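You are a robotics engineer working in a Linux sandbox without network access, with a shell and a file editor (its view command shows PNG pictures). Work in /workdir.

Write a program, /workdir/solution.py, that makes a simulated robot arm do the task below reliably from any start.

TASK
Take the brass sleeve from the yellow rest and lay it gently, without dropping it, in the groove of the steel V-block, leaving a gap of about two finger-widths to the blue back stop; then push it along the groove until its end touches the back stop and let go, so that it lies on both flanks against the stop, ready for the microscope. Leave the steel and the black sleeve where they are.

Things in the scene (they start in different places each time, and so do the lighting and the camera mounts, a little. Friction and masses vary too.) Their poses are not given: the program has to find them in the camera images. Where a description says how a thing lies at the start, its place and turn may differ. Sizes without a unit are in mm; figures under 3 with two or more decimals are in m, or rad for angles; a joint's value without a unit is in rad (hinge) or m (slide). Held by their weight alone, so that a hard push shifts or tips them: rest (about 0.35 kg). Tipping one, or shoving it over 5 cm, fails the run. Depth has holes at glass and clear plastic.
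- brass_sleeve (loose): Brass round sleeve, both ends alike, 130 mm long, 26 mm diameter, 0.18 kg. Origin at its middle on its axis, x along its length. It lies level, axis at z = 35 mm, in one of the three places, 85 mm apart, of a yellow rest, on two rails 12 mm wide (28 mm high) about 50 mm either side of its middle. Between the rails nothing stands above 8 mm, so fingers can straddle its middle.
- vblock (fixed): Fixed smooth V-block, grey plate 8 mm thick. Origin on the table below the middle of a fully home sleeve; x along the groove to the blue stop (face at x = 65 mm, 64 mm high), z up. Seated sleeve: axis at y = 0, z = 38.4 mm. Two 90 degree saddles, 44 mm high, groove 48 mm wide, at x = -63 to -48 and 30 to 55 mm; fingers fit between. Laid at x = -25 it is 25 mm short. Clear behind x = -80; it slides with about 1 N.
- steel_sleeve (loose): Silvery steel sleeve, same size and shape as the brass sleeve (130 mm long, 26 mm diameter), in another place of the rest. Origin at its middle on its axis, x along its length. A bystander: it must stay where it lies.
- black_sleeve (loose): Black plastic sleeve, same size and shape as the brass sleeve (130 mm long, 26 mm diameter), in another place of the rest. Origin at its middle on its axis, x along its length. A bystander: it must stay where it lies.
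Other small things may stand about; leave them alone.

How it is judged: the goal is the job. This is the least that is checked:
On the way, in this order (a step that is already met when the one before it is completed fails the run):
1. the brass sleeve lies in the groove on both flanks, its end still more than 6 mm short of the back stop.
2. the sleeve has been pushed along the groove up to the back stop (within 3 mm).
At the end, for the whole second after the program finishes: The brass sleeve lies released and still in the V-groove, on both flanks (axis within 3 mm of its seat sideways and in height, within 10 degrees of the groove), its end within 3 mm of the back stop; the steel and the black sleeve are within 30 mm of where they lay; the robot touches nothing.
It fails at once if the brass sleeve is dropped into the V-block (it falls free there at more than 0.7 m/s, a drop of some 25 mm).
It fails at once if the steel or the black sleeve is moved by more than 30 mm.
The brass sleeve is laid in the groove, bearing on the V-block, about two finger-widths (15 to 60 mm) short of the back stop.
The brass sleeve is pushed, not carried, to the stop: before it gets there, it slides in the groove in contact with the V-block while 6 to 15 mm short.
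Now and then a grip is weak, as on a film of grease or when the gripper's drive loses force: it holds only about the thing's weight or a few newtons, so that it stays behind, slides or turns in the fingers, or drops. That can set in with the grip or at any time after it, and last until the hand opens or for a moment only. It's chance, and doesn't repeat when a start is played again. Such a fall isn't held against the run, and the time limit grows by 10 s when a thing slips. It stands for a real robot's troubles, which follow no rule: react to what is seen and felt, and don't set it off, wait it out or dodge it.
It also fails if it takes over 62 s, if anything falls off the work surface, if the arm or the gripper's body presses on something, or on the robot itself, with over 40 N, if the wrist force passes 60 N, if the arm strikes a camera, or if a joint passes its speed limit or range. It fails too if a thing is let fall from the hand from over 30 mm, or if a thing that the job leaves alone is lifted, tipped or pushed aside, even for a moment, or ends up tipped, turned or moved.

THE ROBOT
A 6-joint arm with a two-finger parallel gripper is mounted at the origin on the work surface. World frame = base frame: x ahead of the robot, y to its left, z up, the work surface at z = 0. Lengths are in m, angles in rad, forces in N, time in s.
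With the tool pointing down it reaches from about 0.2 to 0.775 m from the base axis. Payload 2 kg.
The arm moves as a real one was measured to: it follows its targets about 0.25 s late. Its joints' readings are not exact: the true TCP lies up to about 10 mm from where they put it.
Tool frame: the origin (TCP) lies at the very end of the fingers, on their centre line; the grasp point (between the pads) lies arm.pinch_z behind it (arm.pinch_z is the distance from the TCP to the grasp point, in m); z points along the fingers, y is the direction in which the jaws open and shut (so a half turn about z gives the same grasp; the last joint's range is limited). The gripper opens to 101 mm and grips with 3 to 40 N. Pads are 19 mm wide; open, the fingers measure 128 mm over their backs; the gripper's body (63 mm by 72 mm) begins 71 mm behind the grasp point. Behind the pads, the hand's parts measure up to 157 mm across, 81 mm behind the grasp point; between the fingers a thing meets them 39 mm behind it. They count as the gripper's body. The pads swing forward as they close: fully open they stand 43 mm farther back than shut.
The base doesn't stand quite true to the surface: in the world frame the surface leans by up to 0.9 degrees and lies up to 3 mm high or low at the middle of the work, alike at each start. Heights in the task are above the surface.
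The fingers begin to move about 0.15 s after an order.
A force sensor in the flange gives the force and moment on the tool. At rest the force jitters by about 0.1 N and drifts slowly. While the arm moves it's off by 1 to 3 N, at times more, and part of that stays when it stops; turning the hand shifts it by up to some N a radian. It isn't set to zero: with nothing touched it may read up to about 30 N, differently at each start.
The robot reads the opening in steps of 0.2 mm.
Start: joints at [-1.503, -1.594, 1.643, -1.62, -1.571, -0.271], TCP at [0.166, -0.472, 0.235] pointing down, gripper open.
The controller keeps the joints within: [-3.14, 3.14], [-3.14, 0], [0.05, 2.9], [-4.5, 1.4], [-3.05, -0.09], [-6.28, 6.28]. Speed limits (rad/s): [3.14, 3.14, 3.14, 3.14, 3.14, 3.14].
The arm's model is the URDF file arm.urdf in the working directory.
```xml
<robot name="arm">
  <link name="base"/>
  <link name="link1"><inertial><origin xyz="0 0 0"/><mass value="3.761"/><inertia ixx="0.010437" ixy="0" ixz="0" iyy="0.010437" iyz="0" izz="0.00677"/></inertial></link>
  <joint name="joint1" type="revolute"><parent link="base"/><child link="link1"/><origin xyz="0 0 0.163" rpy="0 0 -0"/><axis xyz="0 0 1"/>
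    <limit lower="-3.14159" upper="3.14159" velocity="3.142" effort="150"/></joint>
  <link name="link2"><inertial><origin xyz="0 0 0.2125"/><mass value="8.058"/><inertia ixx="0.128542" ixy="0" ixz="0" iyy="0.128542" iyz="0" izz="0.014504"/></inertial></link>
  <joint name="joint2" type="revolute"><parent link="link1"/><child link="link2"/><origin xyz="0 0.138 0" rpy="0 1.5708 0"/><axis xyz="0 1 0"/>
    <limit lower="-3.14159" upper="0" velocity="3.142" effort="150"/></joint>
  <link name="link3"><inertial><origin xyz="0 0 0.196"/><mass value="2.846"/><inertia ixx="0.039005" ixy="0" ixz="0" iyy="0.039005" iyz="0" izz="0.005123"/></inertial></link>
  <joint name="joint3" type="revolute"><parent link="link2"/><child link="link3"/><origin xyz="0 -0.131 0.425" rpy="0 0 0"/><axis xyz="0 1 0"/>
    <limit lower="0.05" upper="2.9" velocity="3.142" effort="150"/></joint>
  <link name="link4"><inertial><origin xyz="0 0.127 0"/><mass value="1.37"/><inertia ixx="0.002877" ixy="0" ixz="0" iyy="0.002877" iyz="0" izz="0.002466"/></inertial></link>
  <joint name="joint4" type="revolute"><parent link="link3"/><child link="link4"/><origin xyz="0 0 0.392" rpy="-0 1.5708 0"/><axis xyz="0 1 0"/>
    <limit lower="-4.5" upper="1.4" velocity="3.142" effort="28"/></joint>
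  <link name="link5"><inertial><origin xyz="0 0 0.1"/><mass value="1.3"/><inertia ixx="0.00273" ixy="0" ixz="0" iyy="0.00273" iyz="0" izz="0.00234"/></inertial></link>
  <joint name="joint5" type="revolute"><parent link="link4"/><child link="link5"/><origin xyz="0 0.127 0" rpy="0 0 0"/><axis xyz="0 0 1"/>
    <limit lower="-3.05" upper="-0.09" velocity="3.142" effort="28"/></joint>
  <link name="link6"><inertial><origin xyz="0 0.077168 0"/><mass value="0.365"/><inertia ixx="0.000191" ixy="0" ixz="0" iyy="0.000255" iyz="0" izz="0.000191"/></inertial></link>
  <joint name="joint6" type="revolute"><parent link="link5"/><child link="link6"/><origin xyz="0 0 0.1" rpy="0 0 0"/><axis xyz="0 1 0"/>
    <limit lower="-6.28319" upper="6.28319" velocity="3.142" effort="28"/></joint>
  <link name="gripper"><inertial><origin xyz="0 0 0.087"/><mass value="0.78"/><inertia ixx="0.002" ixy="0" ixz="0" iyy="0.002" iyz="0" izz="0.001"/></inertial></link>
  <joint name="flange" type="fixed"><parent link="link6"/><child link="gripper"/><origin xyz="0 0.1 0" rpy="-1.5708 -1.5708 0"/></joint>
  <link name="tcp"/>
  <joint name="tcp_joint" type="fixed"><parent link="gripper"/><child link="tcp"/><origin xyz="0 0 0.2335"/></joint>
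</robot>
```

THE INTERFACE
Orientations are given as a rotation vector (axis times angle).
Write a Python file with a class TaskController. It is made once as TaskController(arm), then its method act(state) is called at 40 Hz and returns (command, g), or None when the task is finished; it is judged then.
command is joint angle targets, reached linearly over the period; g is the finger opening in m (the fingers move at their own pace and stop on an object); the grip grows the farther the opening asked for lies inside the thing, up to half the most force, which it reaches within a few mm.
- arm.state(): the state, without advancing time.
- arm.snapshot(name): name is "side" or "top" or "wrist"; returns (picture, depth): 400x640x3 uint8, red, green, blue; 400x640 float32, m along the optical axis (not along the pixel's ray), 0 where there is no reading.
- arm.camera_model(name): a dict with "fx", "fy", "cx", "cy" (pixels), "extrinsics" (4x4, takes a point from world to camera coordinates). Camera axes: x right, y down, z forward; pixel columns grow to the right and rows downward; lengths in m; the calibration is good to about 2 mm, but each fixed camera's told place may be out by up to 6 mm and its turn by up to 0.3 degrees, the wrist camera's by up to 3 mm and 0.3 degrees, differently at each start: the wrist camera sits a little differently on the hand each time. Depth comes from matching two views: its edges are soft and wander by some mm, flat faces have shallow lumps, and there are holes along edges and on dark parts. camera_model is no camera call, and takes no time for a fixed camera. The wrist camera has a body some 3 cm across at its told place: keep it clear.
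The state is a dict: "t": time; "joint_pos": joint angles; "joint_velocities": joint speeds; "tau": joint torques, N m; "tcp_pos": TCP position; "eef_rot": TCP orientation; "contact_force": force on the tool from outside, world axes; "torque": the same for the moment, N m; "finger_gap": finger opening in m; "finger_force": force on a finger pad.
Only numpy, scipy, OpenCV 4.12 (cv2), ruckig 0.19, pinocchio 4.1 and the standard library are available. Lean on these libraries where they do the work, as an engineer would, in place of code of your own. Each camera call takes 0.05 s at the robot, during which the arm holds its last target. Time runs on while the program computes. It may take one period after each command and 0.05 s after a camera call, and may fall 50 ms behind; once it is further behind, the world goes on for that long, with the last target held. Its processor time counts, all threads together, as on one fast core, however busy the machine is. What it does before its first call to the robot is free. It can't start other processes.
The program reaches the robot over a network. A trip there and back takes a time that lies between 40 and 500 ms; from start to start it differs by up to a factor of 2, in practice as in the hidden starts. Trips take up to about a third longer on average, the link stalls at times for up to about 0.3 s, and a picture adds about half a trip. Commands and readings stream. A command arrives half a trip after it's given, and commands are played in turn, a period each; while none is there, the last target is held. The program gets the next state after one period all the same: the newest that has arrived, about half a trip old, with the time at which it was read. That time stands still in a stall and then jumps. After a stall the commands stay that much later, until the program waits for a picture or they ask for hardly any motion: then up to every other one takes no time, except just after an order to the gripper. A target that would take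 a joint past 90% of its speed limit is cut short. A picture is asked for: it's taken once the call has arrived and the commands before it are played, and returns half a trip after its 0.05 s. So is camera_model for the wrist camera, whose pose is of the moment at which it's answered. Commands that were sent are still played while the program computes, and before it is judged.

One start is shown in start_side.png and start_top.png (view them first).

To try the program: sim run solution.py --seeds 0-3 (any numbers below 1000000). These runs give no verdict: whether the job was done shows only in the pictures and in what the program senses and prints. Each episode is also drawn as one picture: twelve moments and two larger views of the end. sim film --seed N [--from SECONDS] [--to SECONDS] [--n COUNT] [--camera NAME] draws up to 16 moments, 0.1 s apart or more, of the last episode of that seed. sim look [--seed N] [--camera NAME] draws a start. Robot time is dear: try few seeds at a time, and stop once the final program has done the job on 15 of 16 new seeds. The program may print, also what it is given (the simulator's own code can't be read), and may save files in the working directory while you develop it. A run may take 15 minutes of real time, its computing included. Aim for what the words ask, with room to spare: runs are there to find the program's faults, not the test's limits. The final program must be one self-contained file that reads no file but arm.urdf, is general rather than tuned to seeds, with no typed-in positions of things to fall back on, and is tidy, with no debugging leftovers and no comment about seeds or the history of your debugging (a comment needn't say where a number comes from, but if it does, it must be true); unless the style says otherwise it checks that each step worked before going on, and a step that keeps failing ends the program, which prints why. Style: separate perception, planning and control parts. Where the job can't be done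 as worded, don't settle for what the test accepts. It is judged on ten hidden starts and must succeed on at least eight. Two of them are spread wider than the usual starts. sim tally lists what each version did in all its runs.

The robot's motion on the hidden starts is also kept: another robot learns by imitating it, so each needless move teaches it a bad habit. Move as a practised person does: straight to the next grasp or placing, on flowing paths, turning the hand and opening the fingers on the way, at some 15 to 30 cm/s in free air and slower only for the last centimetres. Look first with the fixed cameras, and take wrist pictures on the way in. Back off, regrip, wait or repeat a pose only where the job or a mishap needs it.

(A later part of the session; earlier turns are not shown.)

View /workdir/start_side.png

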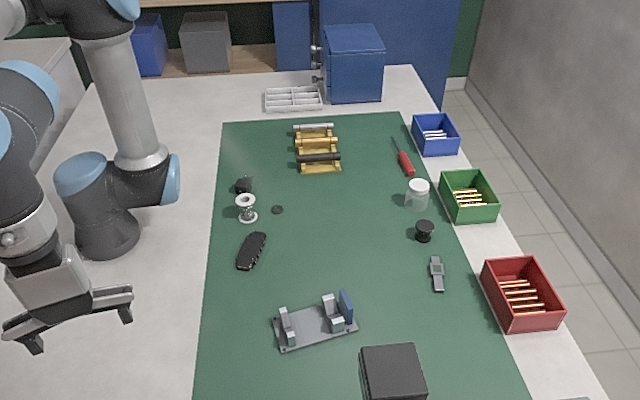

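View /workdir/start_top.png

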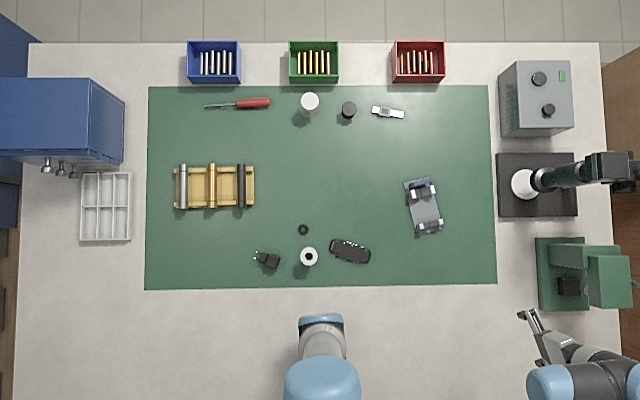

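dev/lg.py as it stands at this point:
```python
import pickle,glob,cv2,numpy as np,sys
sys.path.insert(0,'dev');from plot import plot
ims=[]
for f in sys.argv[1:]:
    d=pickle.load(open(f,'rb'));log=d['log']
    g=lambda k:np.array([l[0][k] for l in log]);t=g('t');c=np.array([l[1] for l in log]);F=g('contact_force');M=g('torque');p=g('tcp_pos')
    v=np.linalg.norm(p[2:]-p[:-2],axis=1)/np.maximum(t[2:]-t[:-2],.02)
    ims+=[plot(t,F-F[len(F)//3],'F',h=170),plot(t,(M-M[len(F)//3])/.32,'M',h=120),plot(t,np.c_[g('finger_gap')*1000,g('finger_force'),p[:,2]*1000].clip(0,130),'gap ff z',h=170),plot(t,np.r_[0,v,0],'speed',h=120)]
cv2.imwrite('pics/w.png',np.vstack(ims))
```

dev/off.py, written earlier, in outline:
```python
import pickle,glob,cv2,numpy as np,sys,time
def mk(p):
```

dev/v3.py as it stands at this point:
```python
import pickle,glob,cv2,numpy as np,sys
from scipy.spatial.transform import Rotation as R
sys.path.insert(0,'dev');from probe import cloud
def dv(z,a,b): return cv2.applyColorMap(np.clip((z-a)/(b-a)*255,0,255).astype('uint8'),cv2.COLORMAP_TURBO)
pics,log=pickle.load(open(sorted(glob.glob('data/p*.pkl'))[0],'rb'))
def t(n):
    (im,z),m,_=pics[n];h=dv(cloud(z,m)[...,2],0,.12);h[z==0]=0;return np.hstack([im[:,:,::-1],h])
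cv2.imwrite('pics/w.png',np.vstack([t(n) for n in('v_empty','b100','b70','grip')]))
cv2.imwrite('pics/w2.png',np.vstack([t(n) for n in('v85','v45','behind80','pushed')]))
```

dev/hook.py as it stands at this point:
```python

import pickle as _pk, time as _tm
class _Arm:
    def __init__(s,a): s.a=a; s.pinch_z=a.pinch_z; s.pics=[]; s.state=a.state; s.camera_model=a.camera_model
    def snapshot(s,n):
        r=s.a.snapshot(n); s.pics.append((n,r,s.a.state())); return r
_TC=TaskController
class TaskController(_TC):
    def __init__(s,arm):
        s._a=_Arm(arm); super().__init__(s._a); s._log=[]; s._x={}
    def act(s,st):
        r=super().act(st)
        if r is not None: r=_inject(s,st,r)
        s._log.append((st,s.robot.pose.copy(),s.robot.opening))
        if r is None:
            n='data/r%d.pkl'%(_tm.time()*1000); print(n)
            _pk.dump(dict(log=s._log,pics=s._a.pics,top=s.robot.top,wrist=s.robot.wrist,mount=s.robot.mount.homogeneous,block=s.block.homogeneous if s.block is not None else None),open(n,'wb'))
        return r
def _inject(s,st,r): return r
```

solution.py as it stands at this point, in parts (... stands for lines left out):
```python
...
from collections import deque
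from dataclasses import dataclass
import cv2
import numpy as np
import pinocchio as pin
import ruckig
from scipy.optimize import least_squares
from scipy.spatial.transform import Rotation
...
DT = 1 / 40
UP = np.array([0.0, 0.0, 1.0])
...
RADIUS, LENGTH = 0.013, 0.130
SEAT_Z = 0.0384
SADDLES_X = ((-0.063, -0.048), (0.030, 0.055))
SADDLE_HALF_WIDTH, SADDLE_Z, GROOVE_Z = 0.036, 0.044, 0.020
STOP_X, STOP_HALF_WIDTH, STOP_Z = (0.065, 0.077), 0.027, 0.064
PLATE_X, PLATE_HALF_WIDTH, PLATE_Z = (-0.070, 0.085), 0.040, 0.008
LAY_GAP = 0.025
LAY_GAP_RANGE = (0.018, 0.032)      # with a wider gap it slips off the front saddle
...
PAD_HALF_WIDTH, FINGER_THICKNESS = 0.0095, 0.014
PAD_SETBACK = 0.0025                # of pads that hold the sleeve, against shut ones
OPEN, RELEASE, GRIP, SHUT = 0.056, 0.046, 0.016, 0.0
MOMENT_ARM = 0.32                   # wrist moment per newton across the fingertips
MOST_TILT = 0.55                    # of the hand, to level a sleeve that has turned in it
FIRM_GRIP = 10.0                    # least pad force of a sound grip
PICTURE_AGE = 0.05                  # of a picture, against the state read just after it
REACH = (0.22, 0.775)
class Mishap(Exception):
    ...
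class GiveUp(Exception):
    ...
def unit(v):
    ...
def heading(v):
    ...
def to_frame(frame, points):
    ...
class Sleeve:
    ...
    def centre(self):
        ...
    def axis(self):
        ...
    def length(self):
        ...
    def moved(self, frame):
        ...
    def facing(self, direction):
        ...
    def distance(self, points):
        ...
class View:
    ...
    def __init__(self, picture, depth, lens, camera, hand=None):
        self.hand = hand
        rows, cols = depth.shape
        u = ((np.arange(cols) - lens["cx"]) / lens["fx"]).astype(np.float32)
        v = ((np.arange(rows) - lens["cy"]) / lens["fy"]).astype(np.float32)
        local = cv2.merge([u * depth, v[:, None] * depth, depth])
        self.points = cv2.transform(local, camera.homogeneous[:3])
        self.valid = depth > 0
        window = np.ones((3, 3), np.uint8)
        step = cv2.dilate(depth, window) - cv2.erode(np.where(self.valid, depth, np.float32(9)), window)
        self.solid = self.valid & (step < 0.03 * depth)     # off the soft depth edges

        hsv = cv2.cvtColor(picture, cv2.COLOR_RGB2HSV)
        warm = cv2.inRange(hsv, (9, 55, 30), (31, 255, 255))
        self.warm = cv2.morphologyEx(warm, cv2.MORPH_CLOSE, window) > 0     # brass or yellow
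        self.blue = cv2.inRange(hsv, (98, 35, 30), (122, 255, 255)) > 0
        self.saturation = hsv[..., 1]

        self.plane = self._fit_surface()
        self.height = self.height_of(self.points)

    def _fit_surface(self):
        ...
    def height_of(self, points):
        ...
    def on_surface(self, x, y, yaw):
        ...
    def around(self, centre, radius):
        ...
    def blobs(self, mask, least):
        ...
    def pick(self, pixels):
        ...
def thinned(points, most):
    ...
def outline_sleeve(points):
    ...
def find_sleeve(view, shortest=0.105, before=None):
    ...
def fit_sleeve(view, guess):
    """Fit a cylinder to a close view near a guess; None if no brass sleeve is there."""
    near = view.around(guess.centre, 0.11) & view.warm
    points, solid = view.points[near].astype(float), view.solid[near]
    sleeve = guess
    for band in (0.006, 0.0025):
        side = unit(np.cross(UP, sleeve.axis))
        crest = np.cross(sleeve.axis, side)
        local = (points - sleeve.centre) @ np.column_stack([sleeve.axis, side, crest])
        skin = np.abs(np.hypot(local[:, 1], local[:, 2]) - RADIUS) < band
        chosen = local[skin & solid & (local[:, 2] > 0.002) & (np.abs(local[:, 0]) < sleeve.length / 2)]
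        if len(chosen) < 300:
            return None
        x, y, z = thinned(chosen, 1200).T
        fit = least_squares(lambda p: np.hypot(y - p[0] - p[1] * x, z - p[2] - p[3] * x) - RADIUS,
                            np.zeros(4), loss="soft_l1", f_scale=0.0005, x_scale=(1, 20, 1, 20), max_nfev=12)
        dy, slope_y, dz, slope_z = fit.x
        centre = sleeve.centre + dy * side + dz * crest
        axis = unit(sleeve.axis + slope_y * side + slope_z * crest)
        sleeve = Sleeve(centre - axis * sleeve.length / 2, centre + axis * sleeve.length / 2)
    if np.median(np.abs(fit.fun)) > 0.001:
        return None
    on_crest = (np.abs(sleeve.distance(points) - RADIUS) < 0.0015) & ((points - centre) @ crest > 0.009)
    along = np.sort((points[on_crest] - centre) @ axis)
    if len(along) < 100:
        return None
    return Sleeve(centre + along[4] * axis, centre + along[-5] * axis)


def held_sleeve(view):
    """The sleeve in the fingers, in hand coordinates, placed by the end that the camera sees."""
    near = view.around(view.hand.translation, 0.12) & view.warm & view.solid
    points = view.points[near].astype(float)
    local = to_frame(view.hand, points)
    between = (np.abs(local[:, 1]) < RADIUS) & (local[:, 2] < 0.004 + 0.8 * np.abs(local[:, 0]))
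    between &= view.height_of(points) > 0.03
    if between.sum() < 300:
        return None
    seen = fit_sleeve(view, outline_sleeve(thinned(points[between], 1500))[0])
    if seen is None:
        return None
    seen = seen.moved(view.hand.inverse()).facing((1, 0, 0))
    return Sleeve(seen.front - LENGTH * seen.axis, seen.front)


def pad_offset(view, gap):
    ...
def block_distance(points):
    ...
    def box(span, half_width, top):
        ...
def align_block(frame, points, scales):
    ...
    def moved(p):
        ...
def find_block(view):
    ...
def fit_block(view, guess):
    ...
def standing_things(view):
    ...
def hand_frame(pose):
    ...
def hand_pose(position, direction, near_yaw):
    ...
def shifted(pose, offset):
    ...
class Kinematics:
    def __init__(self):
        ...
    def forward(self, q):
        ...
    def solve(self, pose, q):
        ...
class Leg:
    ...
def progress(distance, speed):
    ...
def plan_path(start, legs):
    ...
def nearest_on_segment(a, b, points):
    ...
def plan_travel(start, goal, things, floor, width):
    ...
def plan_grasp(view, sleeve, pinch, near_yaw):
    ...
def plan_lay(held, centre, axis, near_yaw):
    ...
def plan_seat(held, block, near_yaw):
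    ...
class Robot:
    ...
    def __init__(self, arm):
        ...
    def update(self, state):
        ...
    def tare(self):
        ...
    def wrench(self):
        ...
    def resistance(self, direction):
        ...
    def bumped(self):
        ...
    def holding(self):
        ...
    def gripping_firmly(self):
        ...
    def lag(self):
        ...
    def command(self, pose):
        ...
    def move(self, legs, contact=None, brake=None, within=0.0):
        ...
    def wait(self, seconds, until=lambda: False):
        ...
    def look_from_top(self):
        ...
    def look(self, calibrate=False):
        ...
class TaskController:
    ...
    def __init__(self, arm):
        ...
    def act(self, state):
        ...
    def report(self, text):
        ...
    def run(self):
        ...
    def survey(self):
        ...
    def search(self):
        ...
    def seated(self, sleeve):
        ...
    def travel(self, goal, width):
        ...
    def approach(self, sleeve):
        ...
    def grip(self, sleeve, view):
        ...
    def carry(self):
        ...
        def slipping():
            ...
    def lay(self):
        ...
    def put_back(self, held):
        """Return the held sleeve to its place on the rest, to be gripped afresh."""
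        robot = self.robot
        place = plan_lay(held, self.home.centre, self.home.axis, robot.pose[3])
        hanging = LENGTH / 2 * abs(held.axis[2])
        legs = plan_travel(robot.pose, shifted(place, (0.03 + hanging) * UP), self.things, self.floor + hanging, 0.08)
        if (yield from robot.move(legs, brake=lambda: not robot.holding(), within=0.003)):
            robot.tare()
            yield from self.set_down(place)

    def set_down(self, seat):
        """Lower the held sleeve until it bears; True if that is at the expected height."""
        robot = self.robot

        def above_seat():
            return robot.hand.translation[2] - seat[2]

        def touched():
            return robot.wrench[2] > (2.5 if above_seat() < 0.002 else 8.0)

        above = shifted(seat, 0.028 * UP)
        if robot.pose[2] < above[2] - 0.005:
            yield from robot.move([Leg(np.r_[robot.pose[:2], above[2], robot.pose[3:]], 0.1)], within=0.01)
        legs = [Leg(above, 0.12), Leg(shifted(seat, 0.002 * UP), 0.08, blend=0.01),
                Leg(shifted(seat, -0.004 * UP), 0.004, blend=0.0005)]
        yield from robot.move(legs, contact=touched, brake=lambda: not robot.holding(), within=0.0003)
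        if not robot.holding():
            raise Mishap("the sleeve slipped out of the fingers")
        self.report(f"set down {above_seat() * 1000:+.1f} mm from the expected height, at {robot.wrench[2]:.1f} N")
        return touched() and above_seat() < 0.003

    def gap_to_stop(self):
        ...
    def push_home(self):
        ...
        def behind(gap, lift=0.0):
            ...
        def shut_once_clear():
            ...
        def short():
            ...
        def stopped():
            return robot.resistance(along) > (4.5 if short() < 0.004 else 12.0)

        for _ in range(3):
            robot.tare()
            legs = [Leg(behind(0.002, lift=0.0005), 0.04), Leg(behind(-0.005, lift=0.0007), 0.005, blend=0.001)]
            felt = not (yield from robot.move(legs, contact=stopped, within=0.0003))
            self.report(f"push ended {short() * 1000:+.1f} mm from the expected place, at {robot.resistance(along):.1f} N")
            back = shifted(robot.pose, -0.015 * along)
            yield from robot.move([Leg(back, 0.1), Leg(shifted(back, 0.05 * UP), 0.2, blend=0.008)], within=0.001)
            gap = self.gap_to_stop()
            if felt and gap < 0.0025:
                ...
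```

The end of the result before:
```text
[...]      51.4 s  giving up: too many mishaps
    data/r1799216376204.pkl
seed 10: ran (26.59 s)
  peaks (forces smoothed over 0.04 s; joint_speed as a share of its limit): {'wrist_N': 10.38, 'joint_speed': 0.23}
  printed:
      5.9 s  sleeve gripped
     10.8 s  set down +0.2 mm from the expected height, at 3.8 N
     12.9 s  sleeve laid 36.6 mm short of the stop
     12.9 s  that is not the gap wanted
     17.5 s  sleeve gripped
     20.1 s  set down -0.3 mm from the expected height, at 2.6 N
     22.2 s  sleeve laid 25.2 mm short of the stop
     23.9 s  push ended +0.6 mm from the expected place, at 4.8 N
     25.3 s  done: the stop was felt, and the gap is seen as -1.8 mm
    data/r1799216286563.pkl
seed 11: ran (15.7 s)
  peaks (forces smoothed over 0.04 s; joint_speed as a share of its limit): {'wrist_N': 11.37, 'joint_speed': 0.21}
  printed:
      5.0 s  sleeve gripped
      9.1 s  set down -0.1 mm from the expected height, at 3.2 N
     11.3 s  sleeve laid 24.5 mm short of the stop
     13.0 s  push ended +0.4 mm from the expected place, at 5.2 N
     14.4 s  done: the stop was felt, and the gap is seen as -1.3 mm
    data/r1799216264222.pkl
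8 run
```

```bash
cd /workdir; ls pics; sim film --seed 4 --from 5.8 --to 12.1 --n 16 --camera wrist; cat > dev/pp.py <<'E'
import pickle,cv2,numpy as np,sys
ims=[]
for a in sys.argv[1:]:
    f,ix=a.split(':');d=pickle.load(open(f,'rb'))
    for i in ix.split(','):
        n,(im,z),st=d['pics'][int(i)];im=im[:,:,::-1].copy();cv2.putText(im,f"{f[-10:]} {i} {st['t']:.1f}",(5,15),0,.5,(0,255,255));ims.append(im)
while len(ims)%3: ims.append(ims[0]*0)
cv2.imwrite('pics/w2.png',np.vstack([np.hstack(ims[i:i+3]) for i in range(0,len(ims),3)]))
E
python3 dev/pp.py data/r1799216376204.pkl:2,3,7,8 data/r1799216286563.pkl:2,3 data/r1799216199229.pkl:2,3,4; python3 dev/lg.py data/r1799216199229.pkl
```

View /workdir/pics/w2.png

View /workdir/pics/w.png

```text
film_12_1.png
film_12_2.png
film_15_1.png
film_15_2.png
film_15_3.png
film_23_10.png
film_23_11.png
film_23_4.png
film_23_5.png
film_23_6.png
film_23_7.png
film_23_8.png
film_23_9.png
s.png
t.png
w.png
w2.png
picture: /workdir/pics/part_0_4.png
```

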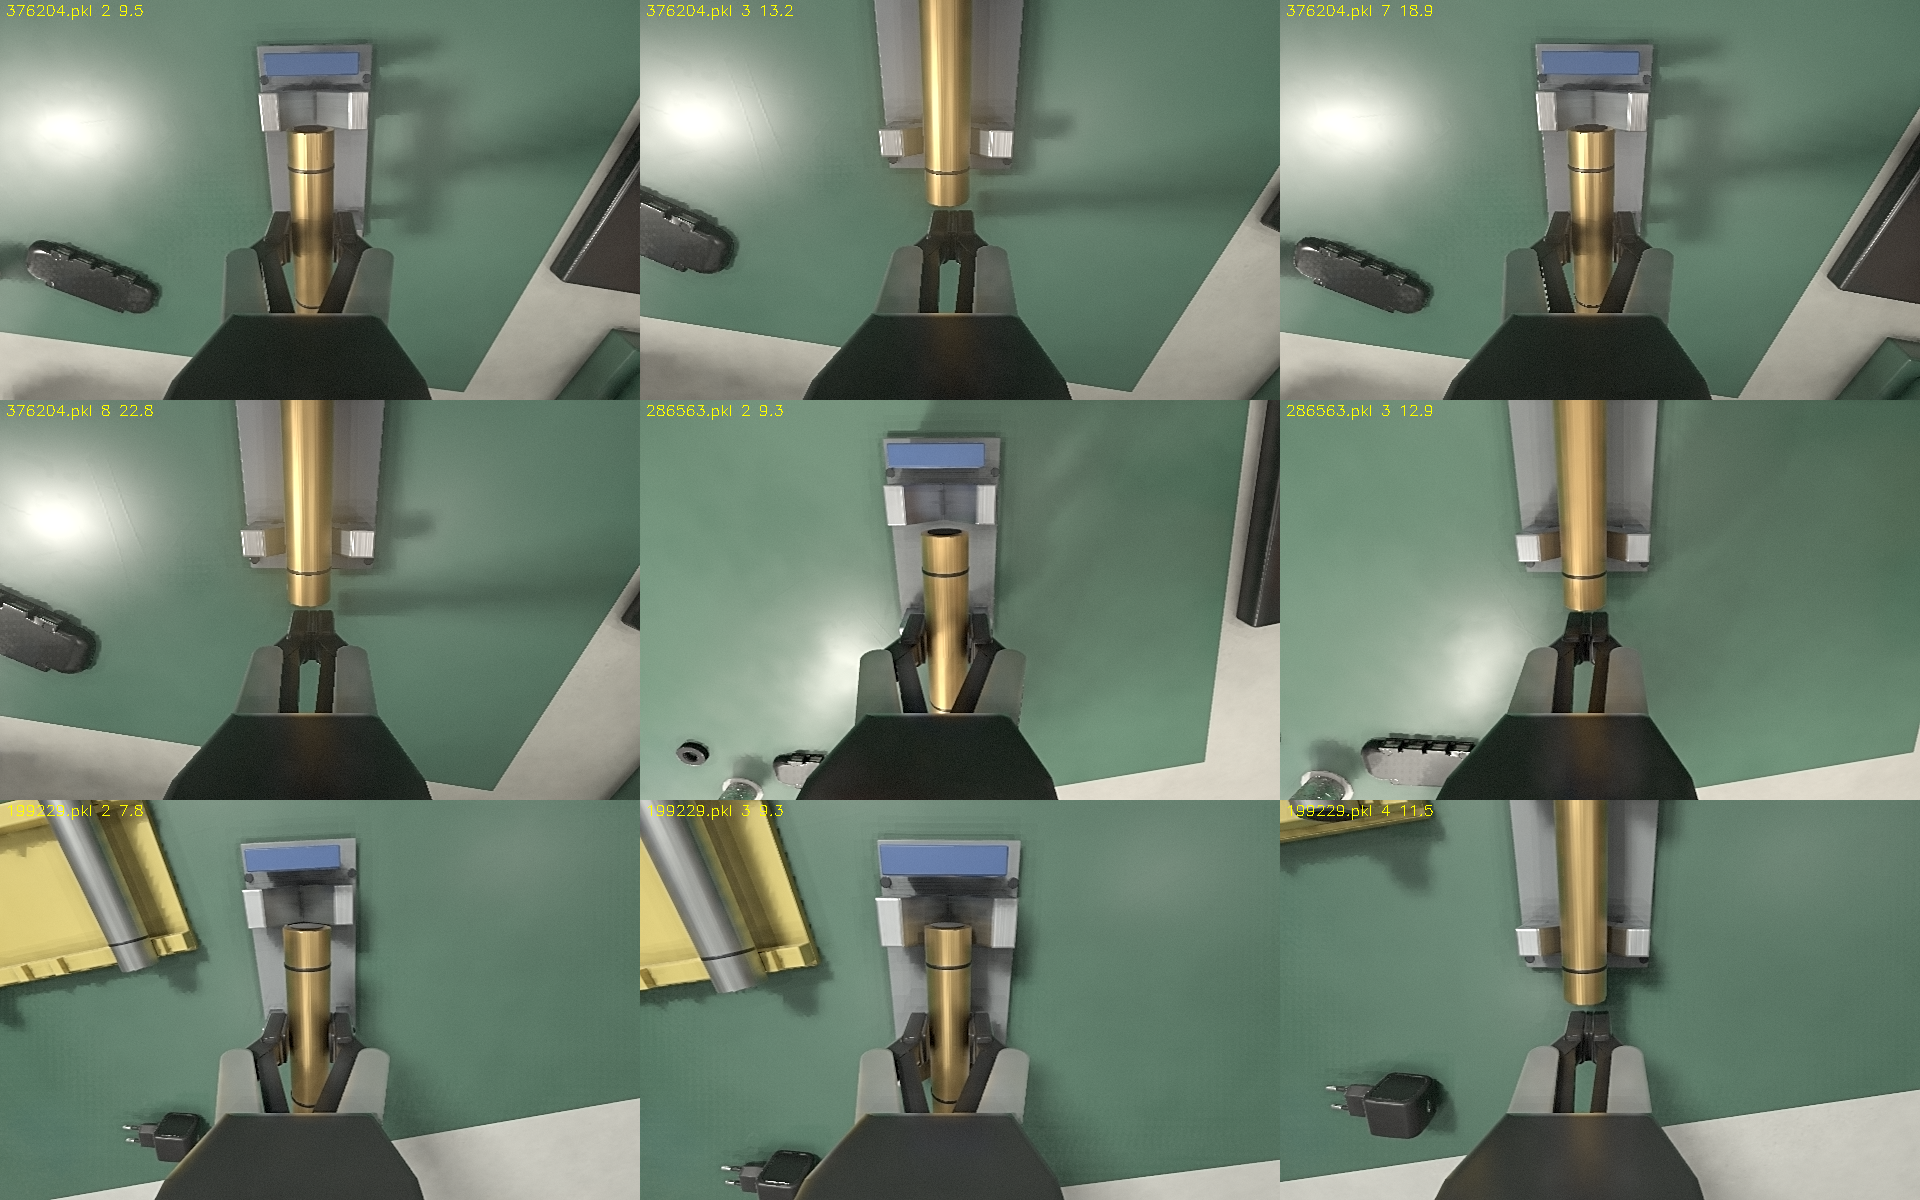

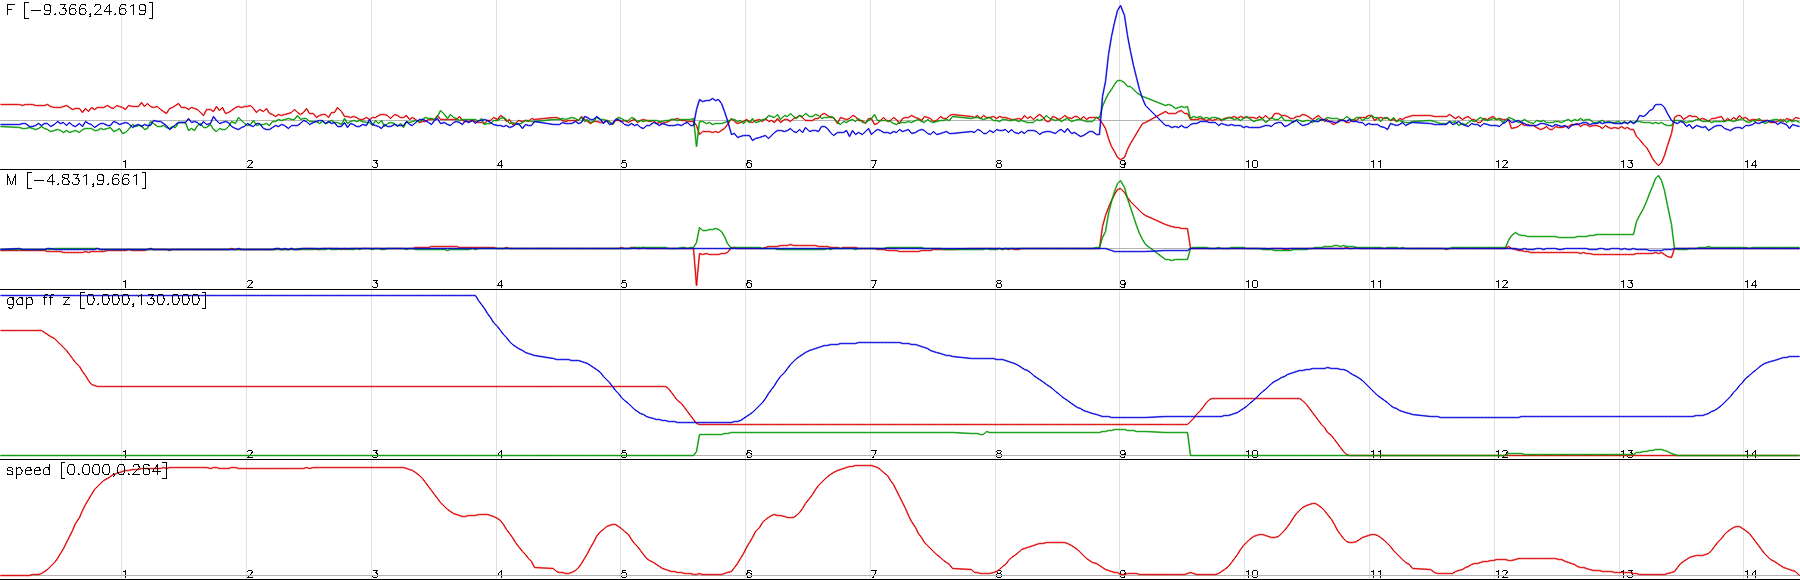

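View /workdir/pics/part_0_4.png

View /workdir/pics/film_23_4.png

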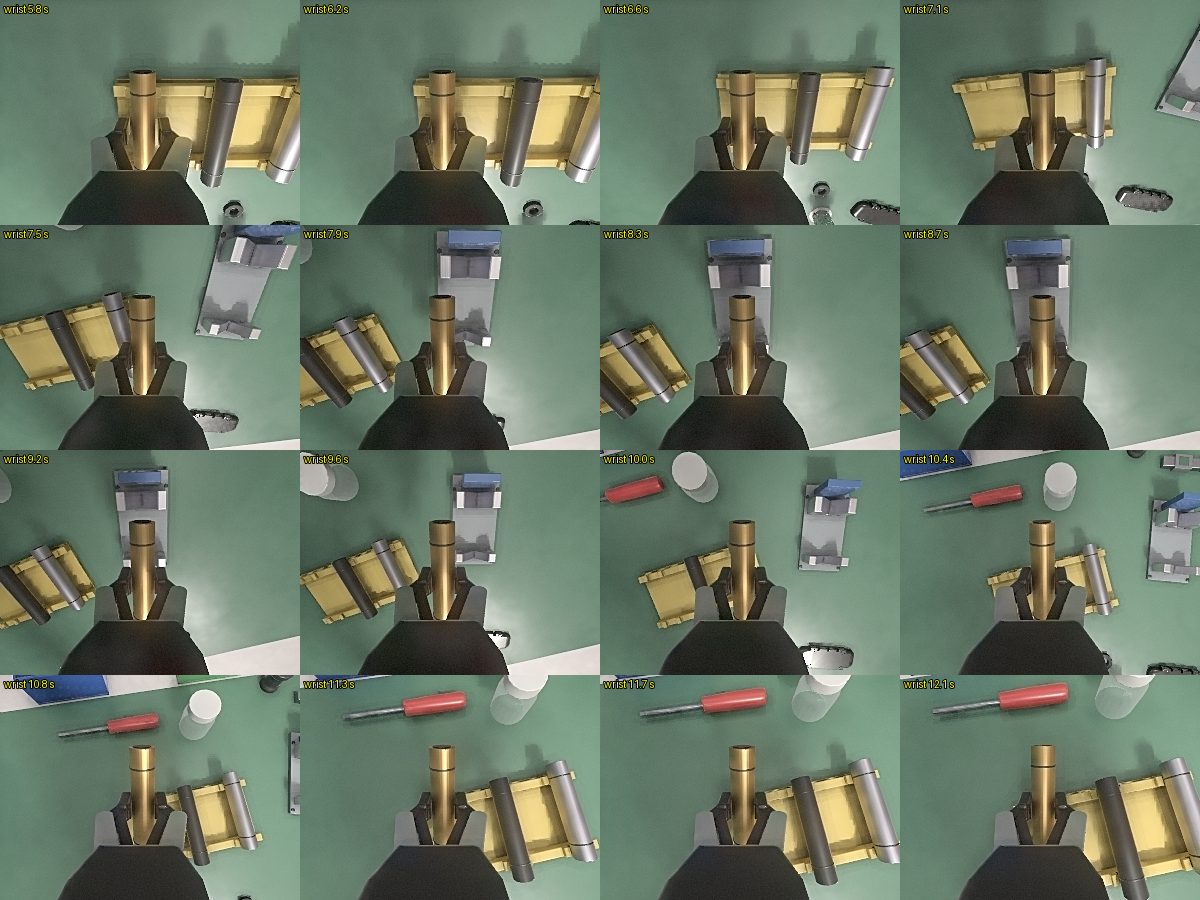

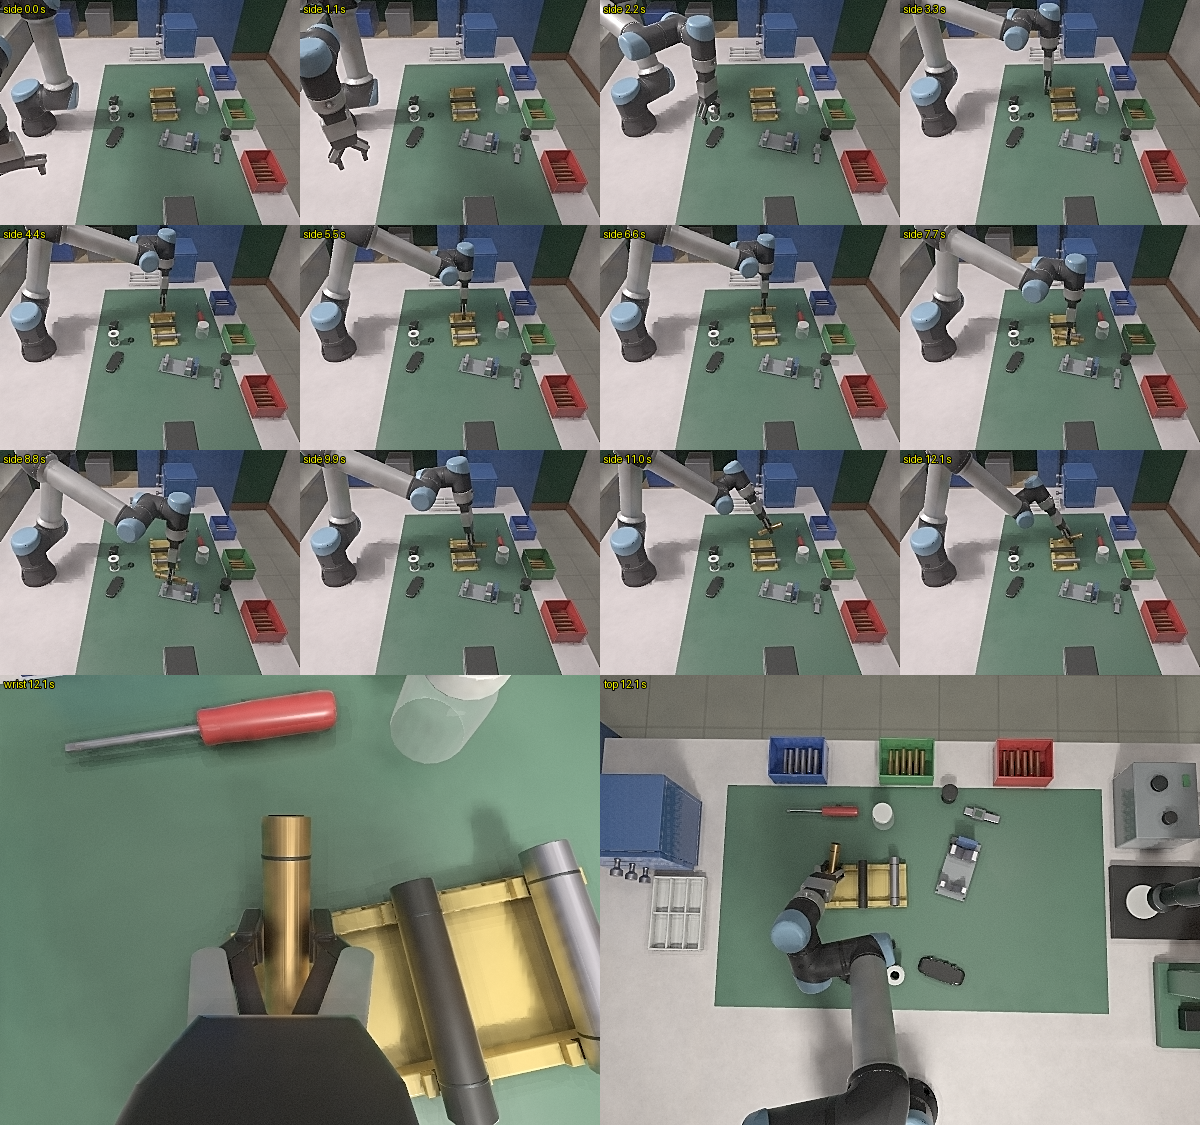

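```bash
cd /workdir; python3 - <<'E'
s=open('solution.py').read()
def rep(a,b):
    global s
    assert s.count(a)==1,a
    s=s.replace(a,b)
rep('''        self.saturation = hsv[..., 1]
''','''        self.saturation = hsv[..., 1]
        if hand is not None:                                # the hand mirrors the brass
            x, _, z = cv2.split(cv2.transform(self.points, hand.inverse().homogeneous[:3]))
            self.warm &= ~((z < 0.003) & (np.abs(x) < 0.014) | (z < -0.06) & (np.abs(x) < 0.045))
''')
rep('''    if len(along) < 100:
        return None
    return Sleeve(centre + along[4] * axis, centre + along[-5] * axis)
''','''    dense = np.flatnonzero(along[10:] - along[:-10] < 0.0012)     # stray points make no end
    if len(dense) < 100:
        return None
    return Sleeve(centre + along[dense[0] + 2] * axis, centre + along[dense[-1] + 8] * axis)
''')
rep('''    between = (np.abs(local[:, 1]) < RADIUS) & (local[:, 2] < 0.004 + 0.8 * np.abs(local[:, 0]))
    between &= view.height_of(points) > 0.03
    if between.sum() < 300:
        return None
    seen = fit_sleeve(view, outline_sleeve(thinned(points[between], 1500))[0])
    if seen is None:
        return None
    seen = seen.moved(view.hand.inverse()).facing((1, 0, 0))
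''','''    between = (np.abs(local[:, 1]) < 0.009) & (np.abs(local[:, 2] + 0.025) < 0.025 + np.abs(local[:, 0]))
    between &= view.height_of(points) > 0.03
    if between.sum() < 200:
        return None
    seen = fit_sleeve(view, outline_sleeve(thinned(points[between], 1500))[0])
    if seen is None:
        return None
    seen = seen.moved(view.hand.inverse()).facing((1, 0, 0))
    if abs(seen.axis[1]) > 0.08 or seen.distance(-0.018 * UP) > 0.022 or seen.front[0] < 0.02:
        return None
''')
rep("(np.abs(local[:, 0]) < sleeve.length / 2)]\n        if len(chosen) < 300:","(np.abs(local[:, 0]) < sleeve.length / 2)]\n        if len(chosen) < 200:")
rep("behind(0.002, lift=0.0005)","behind(0.0025, lift=0.0005)")
rep("felt and gap < 0.0025","felt and gap < 0.0015")
rep('''        legs = [Leg(above, 0.12), Leg(shifted(seat, 0.002 * UP), 0.08, blend=0.01),''','''        legs = [Leg(above, speed), Leg(shifted(seat, 0.002 * UP), speed / 2, blend=0.01),''')
rep("def set_down(self, seat):","def set_down(self, seat, speed=0.12):")
rep("yield from self.set_down(place)","yield from self.set_down(place, speed=0.04)")
open('solution.py','w').write(s)
h=open('dev/hook.py').read()
a=h.index("        if r is None:\n            n=");b=h.index("        return r\ndef _inj")
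h=h[:a]+'''        if r is None or (len(s._a.pics)!=s._np and len(s._a.pics)>2):
            s._np=len(s._a.pics)
            _pk.dump(dict(log=s._log,top=s.robot.top,wrist=s.robot.wrist,mount=s.robot.mount.homogeneous,block=s.block.homogeneous if s.block is not None else None,pics=s._a.pics) if r is None or s._np==3 else 0,open(s._n if r is None or s._np==3 else '/dev/null','wb'))
'''+h[b:]
h=h.replace("s._x={}","s._x={}; s._np=0; s._n='data/r%d.pkl'%(_tm.time()*1e6%1e10); print(s._n)")
open('dev/hook.py','w').write(h)
E
cat > dev/re.py.txt <<'E'
E
rm dev/re.py.txt; cat > dev/replay.py <<'E'
import sys;sys.path.insert(0,'dev');from off import *
K=Kinematics()
def views(d):
    for n,(im,z),st in d['pics']:
        if n=='top': yield n,View(im,z,d['top'],pin.SE3(d['top']['extrinsics']).inverse()),st
        else:
            h=K.forward(st['joint_pos']-PICTURE_AGE*st['joint_velocities']);yield n,View(im,z,d['wrist'],h*pin.SE3(d['mount']),h),st
if __name__=='__main__':
  for f in sys.argv[1:]:
    d=pickle.load(open(f,'rb'));b=pin.SE3(d['block']);print(f)
    for i,(n,v,st) in enumerate(views(d)):
        g=st['finger_gap']
        if n=='top': print(i,'top',S(find_sleeve(v)))
        elif g>.04:
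            s=find_sleeve(v,.06);print(i,'pick',S(s and fit_sleeve(v,s)))
        elif g>.02: print(i,'held',S(held_sleeve(v)),B(fit_block(v,b)))
        else:
            s=fit_sleeve(v,Sleeve(*(b.act(np.array([x,0,SEAT_Z])) for x in(-.09,.04))));print(i,'rear',s and to_frame(b,np.array([s.rear,s.front])).ravel()*1e3)
E
OMP_NUM_THREADS=1 python3 dev/replay.py data/r*.pkl | sed 's/np.float64//g;s/array//g'|grep -v top; python3 - <<'E'
import pickle
d=pickle.load(open('/workdir/data/r1799216199229.pkl','rb'))
print([(round(l[0]['t'],2),round(l[0]['finger_force'],2),round(l[0]['finger_gap']*1e3,1)) for l in d['log'] if 7.5<l[0]['t']<8.3])
E
```

```text
data/r1799216040386.pkl
1 pick (([475.17, 145.33,  40.85]), (17.82), (1.3), (129.0))
2 held (([ -0.86,  -0.13, -18.19]), (-0.26), (0.12), (130.0)) (([633.79,  -2.97,   7.96]), (19.43))
3 rear [-89.52   1.78  38.9    7.91   1.75  38.74]
4 rear [-64.8    1.63  39.68  41.71   1.38  39.5 ]
data/r1799216043341.pkl
1 pick (([626.77, 128.31,  43.22]), (-13.44), (1.13), (129.1))
2 held (([ -1.11,  -0.13, -17.86]), (0.03), (0.04), (130.0)) (([ 523.78, -147.48,    6.29]), (4.53))
3 rear [-89.85   1.56  39.22   6.06   1.31  39.07]
4 rear [-64.09   1.28  39.66  41.05   1.24  39.75]
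data/r1799216047307.pkl
1 pick (([604.53, 313.03,  43.52]), (-2.07), (1.16), (127.8))
2 held (([ -1.38,  -0.05, -18.28]), (-0.01), (0.0), (130.0)) (([ 564.12, -193.54,    6.57]), (-14.77))
3 rear [-89.39   2.76  39.07   8.23   2.24  38.95]
4 rear [-64.13   2.34  39.41  43.04   1.72  39.72]
data/r1799216197469.pkl
1 pick (([423.62, 276.08,  39.28]), (-11.65), (0.95), (128.7))
2 held (([ -0.89,  -0.24, -17.31]), (0.15), (0.05), (130.0)) (([ 559.31, -167.76,    4.66]), (-7.16))
3 rear [-89.42   1.88  38.59   6.45   1.56  38.46]
4 rear [-64.65   1.47  38.87  39.09   0.91  39.01]
data/r1799216199229.pkl
1 pick (([583.12, 170.95,  43.5 ]), (-1.32), (1.02), (128.6))
2 held (([ -0.74,  -0.28, -17.3 ]), (0.24), (-0.02), (130.0)) (([495.73, -32.98,   7.13]), (-9.48))
3 held (([ -0.8 ,  -0.3 , -13.89]), (0.49), (0.15), (130.0)) (([495.6 , -32.42,   7.26]), (-9.82))
4 rear [-89.26   2.5   38.54   8.19   2.21  38.35]
5 rear [-63.84   1.83  39.14  41.3    1.79  38.95]
data/r1799216202983.pkl
1 pick (([546.8 , 282.55,  45.37]), (13.18), (1.28), (127.7))
2 held (([ -1.4 ,  -0.27, -17.2 ]), (0.04), (0.07), (130.0)) (([ 597.69, -180.44,    9.71]), (-3.8))
3 rear [-89.13   1.03  38.2    7.97   1.46  38.21]
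4 rear [-63.94   0.87  38.61  41.02   1.43  38.89]
data/r1799216238652.pkl
1 pick (([543.1 , 228.49,  42.77]), (-22.81), (0.95), (129.3))
2 held (([ -0.7 ,   0.07, -17.5 ]), (0.04), (0.15), (130.0)) (([ 559.23, -110.2 ,    7.06]), (12.34))
3 rear [-89.6    0.56  38.66   9.     1.43  38.45]
4 rear [-64.     0.34  38.87  41.9    1.24  38.85]
data/r1799216264222.pkl
1 pick (([478.14,  60.67,  40.22]), (-1.03), (1.34), (128.6))
2 held (([ -1.06,   0.16, -17.15]), (-0.23), (0.18), (130.0)) (([ 559.32, -254.26,    5.85]), (-17.35))
3 rear [-89.51   1.25  38.7   10.61   1.57  38.58]
4 rear [-63.84   0.85  39.1   43.48   1.08  39.18]
data/r1799216286563.pkl
1 pick (([496.97, 256.47,  39.74]), (28.34), (1.32), (129.0))
2 held (([ -0.4 ,  -0.04, -17.87]), (-0.14), (-0.03), (130.0)) (([ 586.01, -294.08,    4.55]), (-12.64))
3 rear [-89.84   0.52  38.01  10.7    1.12  38.09]
4 pick (([ 552.76, -285.15,   43.56]), (-12.45), (1.13), (111.3))
5 pick (([ 562.8 , -288.37,   42.04]), (-12.62), (1.09), (128.3))
6 pick (([ 562.14, -288.24,   42.45]), (-12.69), (1.04), (128.4))
7 held (([ -1.02,   0.01, -17.15]), (-0.17), (-0.15), (130.0)) (([ 585.93, -293.54,    5.29]), (-12.88))
8 rear [-90.25   0.55  38.11  10.92   0.98  38.11]
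9 rear [-63.3    0.37  38.49  43.42   1.01  38.44]
data/r1799216376204.pkl
1 pick (([575.03, 231.64,  43.34]), (7.44), (1.5), (127.7))
2 held (([ -1.39,  -0.24, -17.55]), (-0.26), (-0.01), (130.0)) (([ 530.57, -290.18,    6.72]), (13.0))
3 rear [-90.     2.79  37.96   7.95   1.72  37.85]
4 pick (([ 495.5 , -295.61,   45.44]), (12.46), (1.16), (108.9))
5 pick (([ 507.21, -293.98,   44.13]), (12.49), (1.26), (127.7))
6 pick (([ 506.6 , -294.12,   44.49]), (12.49), (1.26), (128.4))
7 held (([ -0.93,  -0.23, -16.93]), (-0.1), (-0.01), (130.0)) (([ 530.53, -289.42,    7.35]), (12.85))
8 rear [-90.22   2.69  38.06   8.26   1.79  37.8 ]
9 pick (([ 495.1 , -295.62,   45.45]), (12.53), (1.15), (108.9))
10 pick (([ 506.86, -294.01,   44.15]), (12.51), (1.24), (127.6))
11 pick (([ 506.7 , -294.13,   44.44]), (12.38), (1.2), (127.8))
12 held (([ -1.4 ,  -0.21, -17.01]), (-0.2), (-0.04), (130.0)) (([ 530.48, -289.46,    7.32]), (12.77))
13 rear [-90.09   2.82  37.94   8.27   1.88  37.87]
14 pick (([ 495.26, -295.66,   45.42]), (12.52), (1.03), (108.6))
15 pick (([ 506.81, -294.06,   44.21]), (12.55), (1.27), (128.4))
16 pick (([ 506.5 , -294.29,   44.53]), (12.53), (1.17), (128.4))
17 held (([ -1.26,  -0.24, -16.86]), (0.02), (-0.11), (130.0)) (([ 530.41, -289.67,    7.35]), (12.97))
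18 rear [-90.29   2.6   38.04   8.11   1.7   37.83]
19 pick (([ 494.93, -295.72,   45.62]), (12.52), (1.12), (108.9))
20 pick (([ 507.06, -294.05,   44.18]), (12.49), (1.25), (128.1))
21 pick (([ 506.27, -294.29,   44.49]), (12.48), (1.24), (128.5))
22 held (([ -1.03,  -0.21, -16.96]), (-0.03), (0.1), (130.0)) (([ 530.49, -289.82,    7.27]), (13.13))
23 rear [-90.23   2.68  37.97   8.11   1.83  37.78]
[(7.51, 17.99, 24.8), (7.53, 17.99, 24.8), (7.56, 17.99, 24.8), (7.58, 17.99, 24.8), (7.61, 17.99, 24.8), (7.63, 17.99, 24.8), (7.66, 17.99, 24.8), (7.81, 17.77, 24.8), (7.83, 17.56, 24.8), (7.86, 17.31, 24.8), (7.88, 17.04, 24.8), (7.91, 16.76, 24.8), (7.93, 18.71, 24.8), (7.96, 18.06, 24.8), (7.98, 18.06, 24.8), (8.01, 18.06, 24.8), (8.03, 18.06, 24.8), (8.06, 18.06, 24.8), (8.08, 18.06, 24.8), (8.11, 18.06, 24.8), (8.13, 18.06, 24.8), (8.16, 18.06, 24.8), (8.18, 18.07, 24.8), (8.21, 18.07, 24.8), (8.23, 18.07, 24.8), (8.26, 18.07, 24.8), (8.28, 18.07, 24.8)]
```

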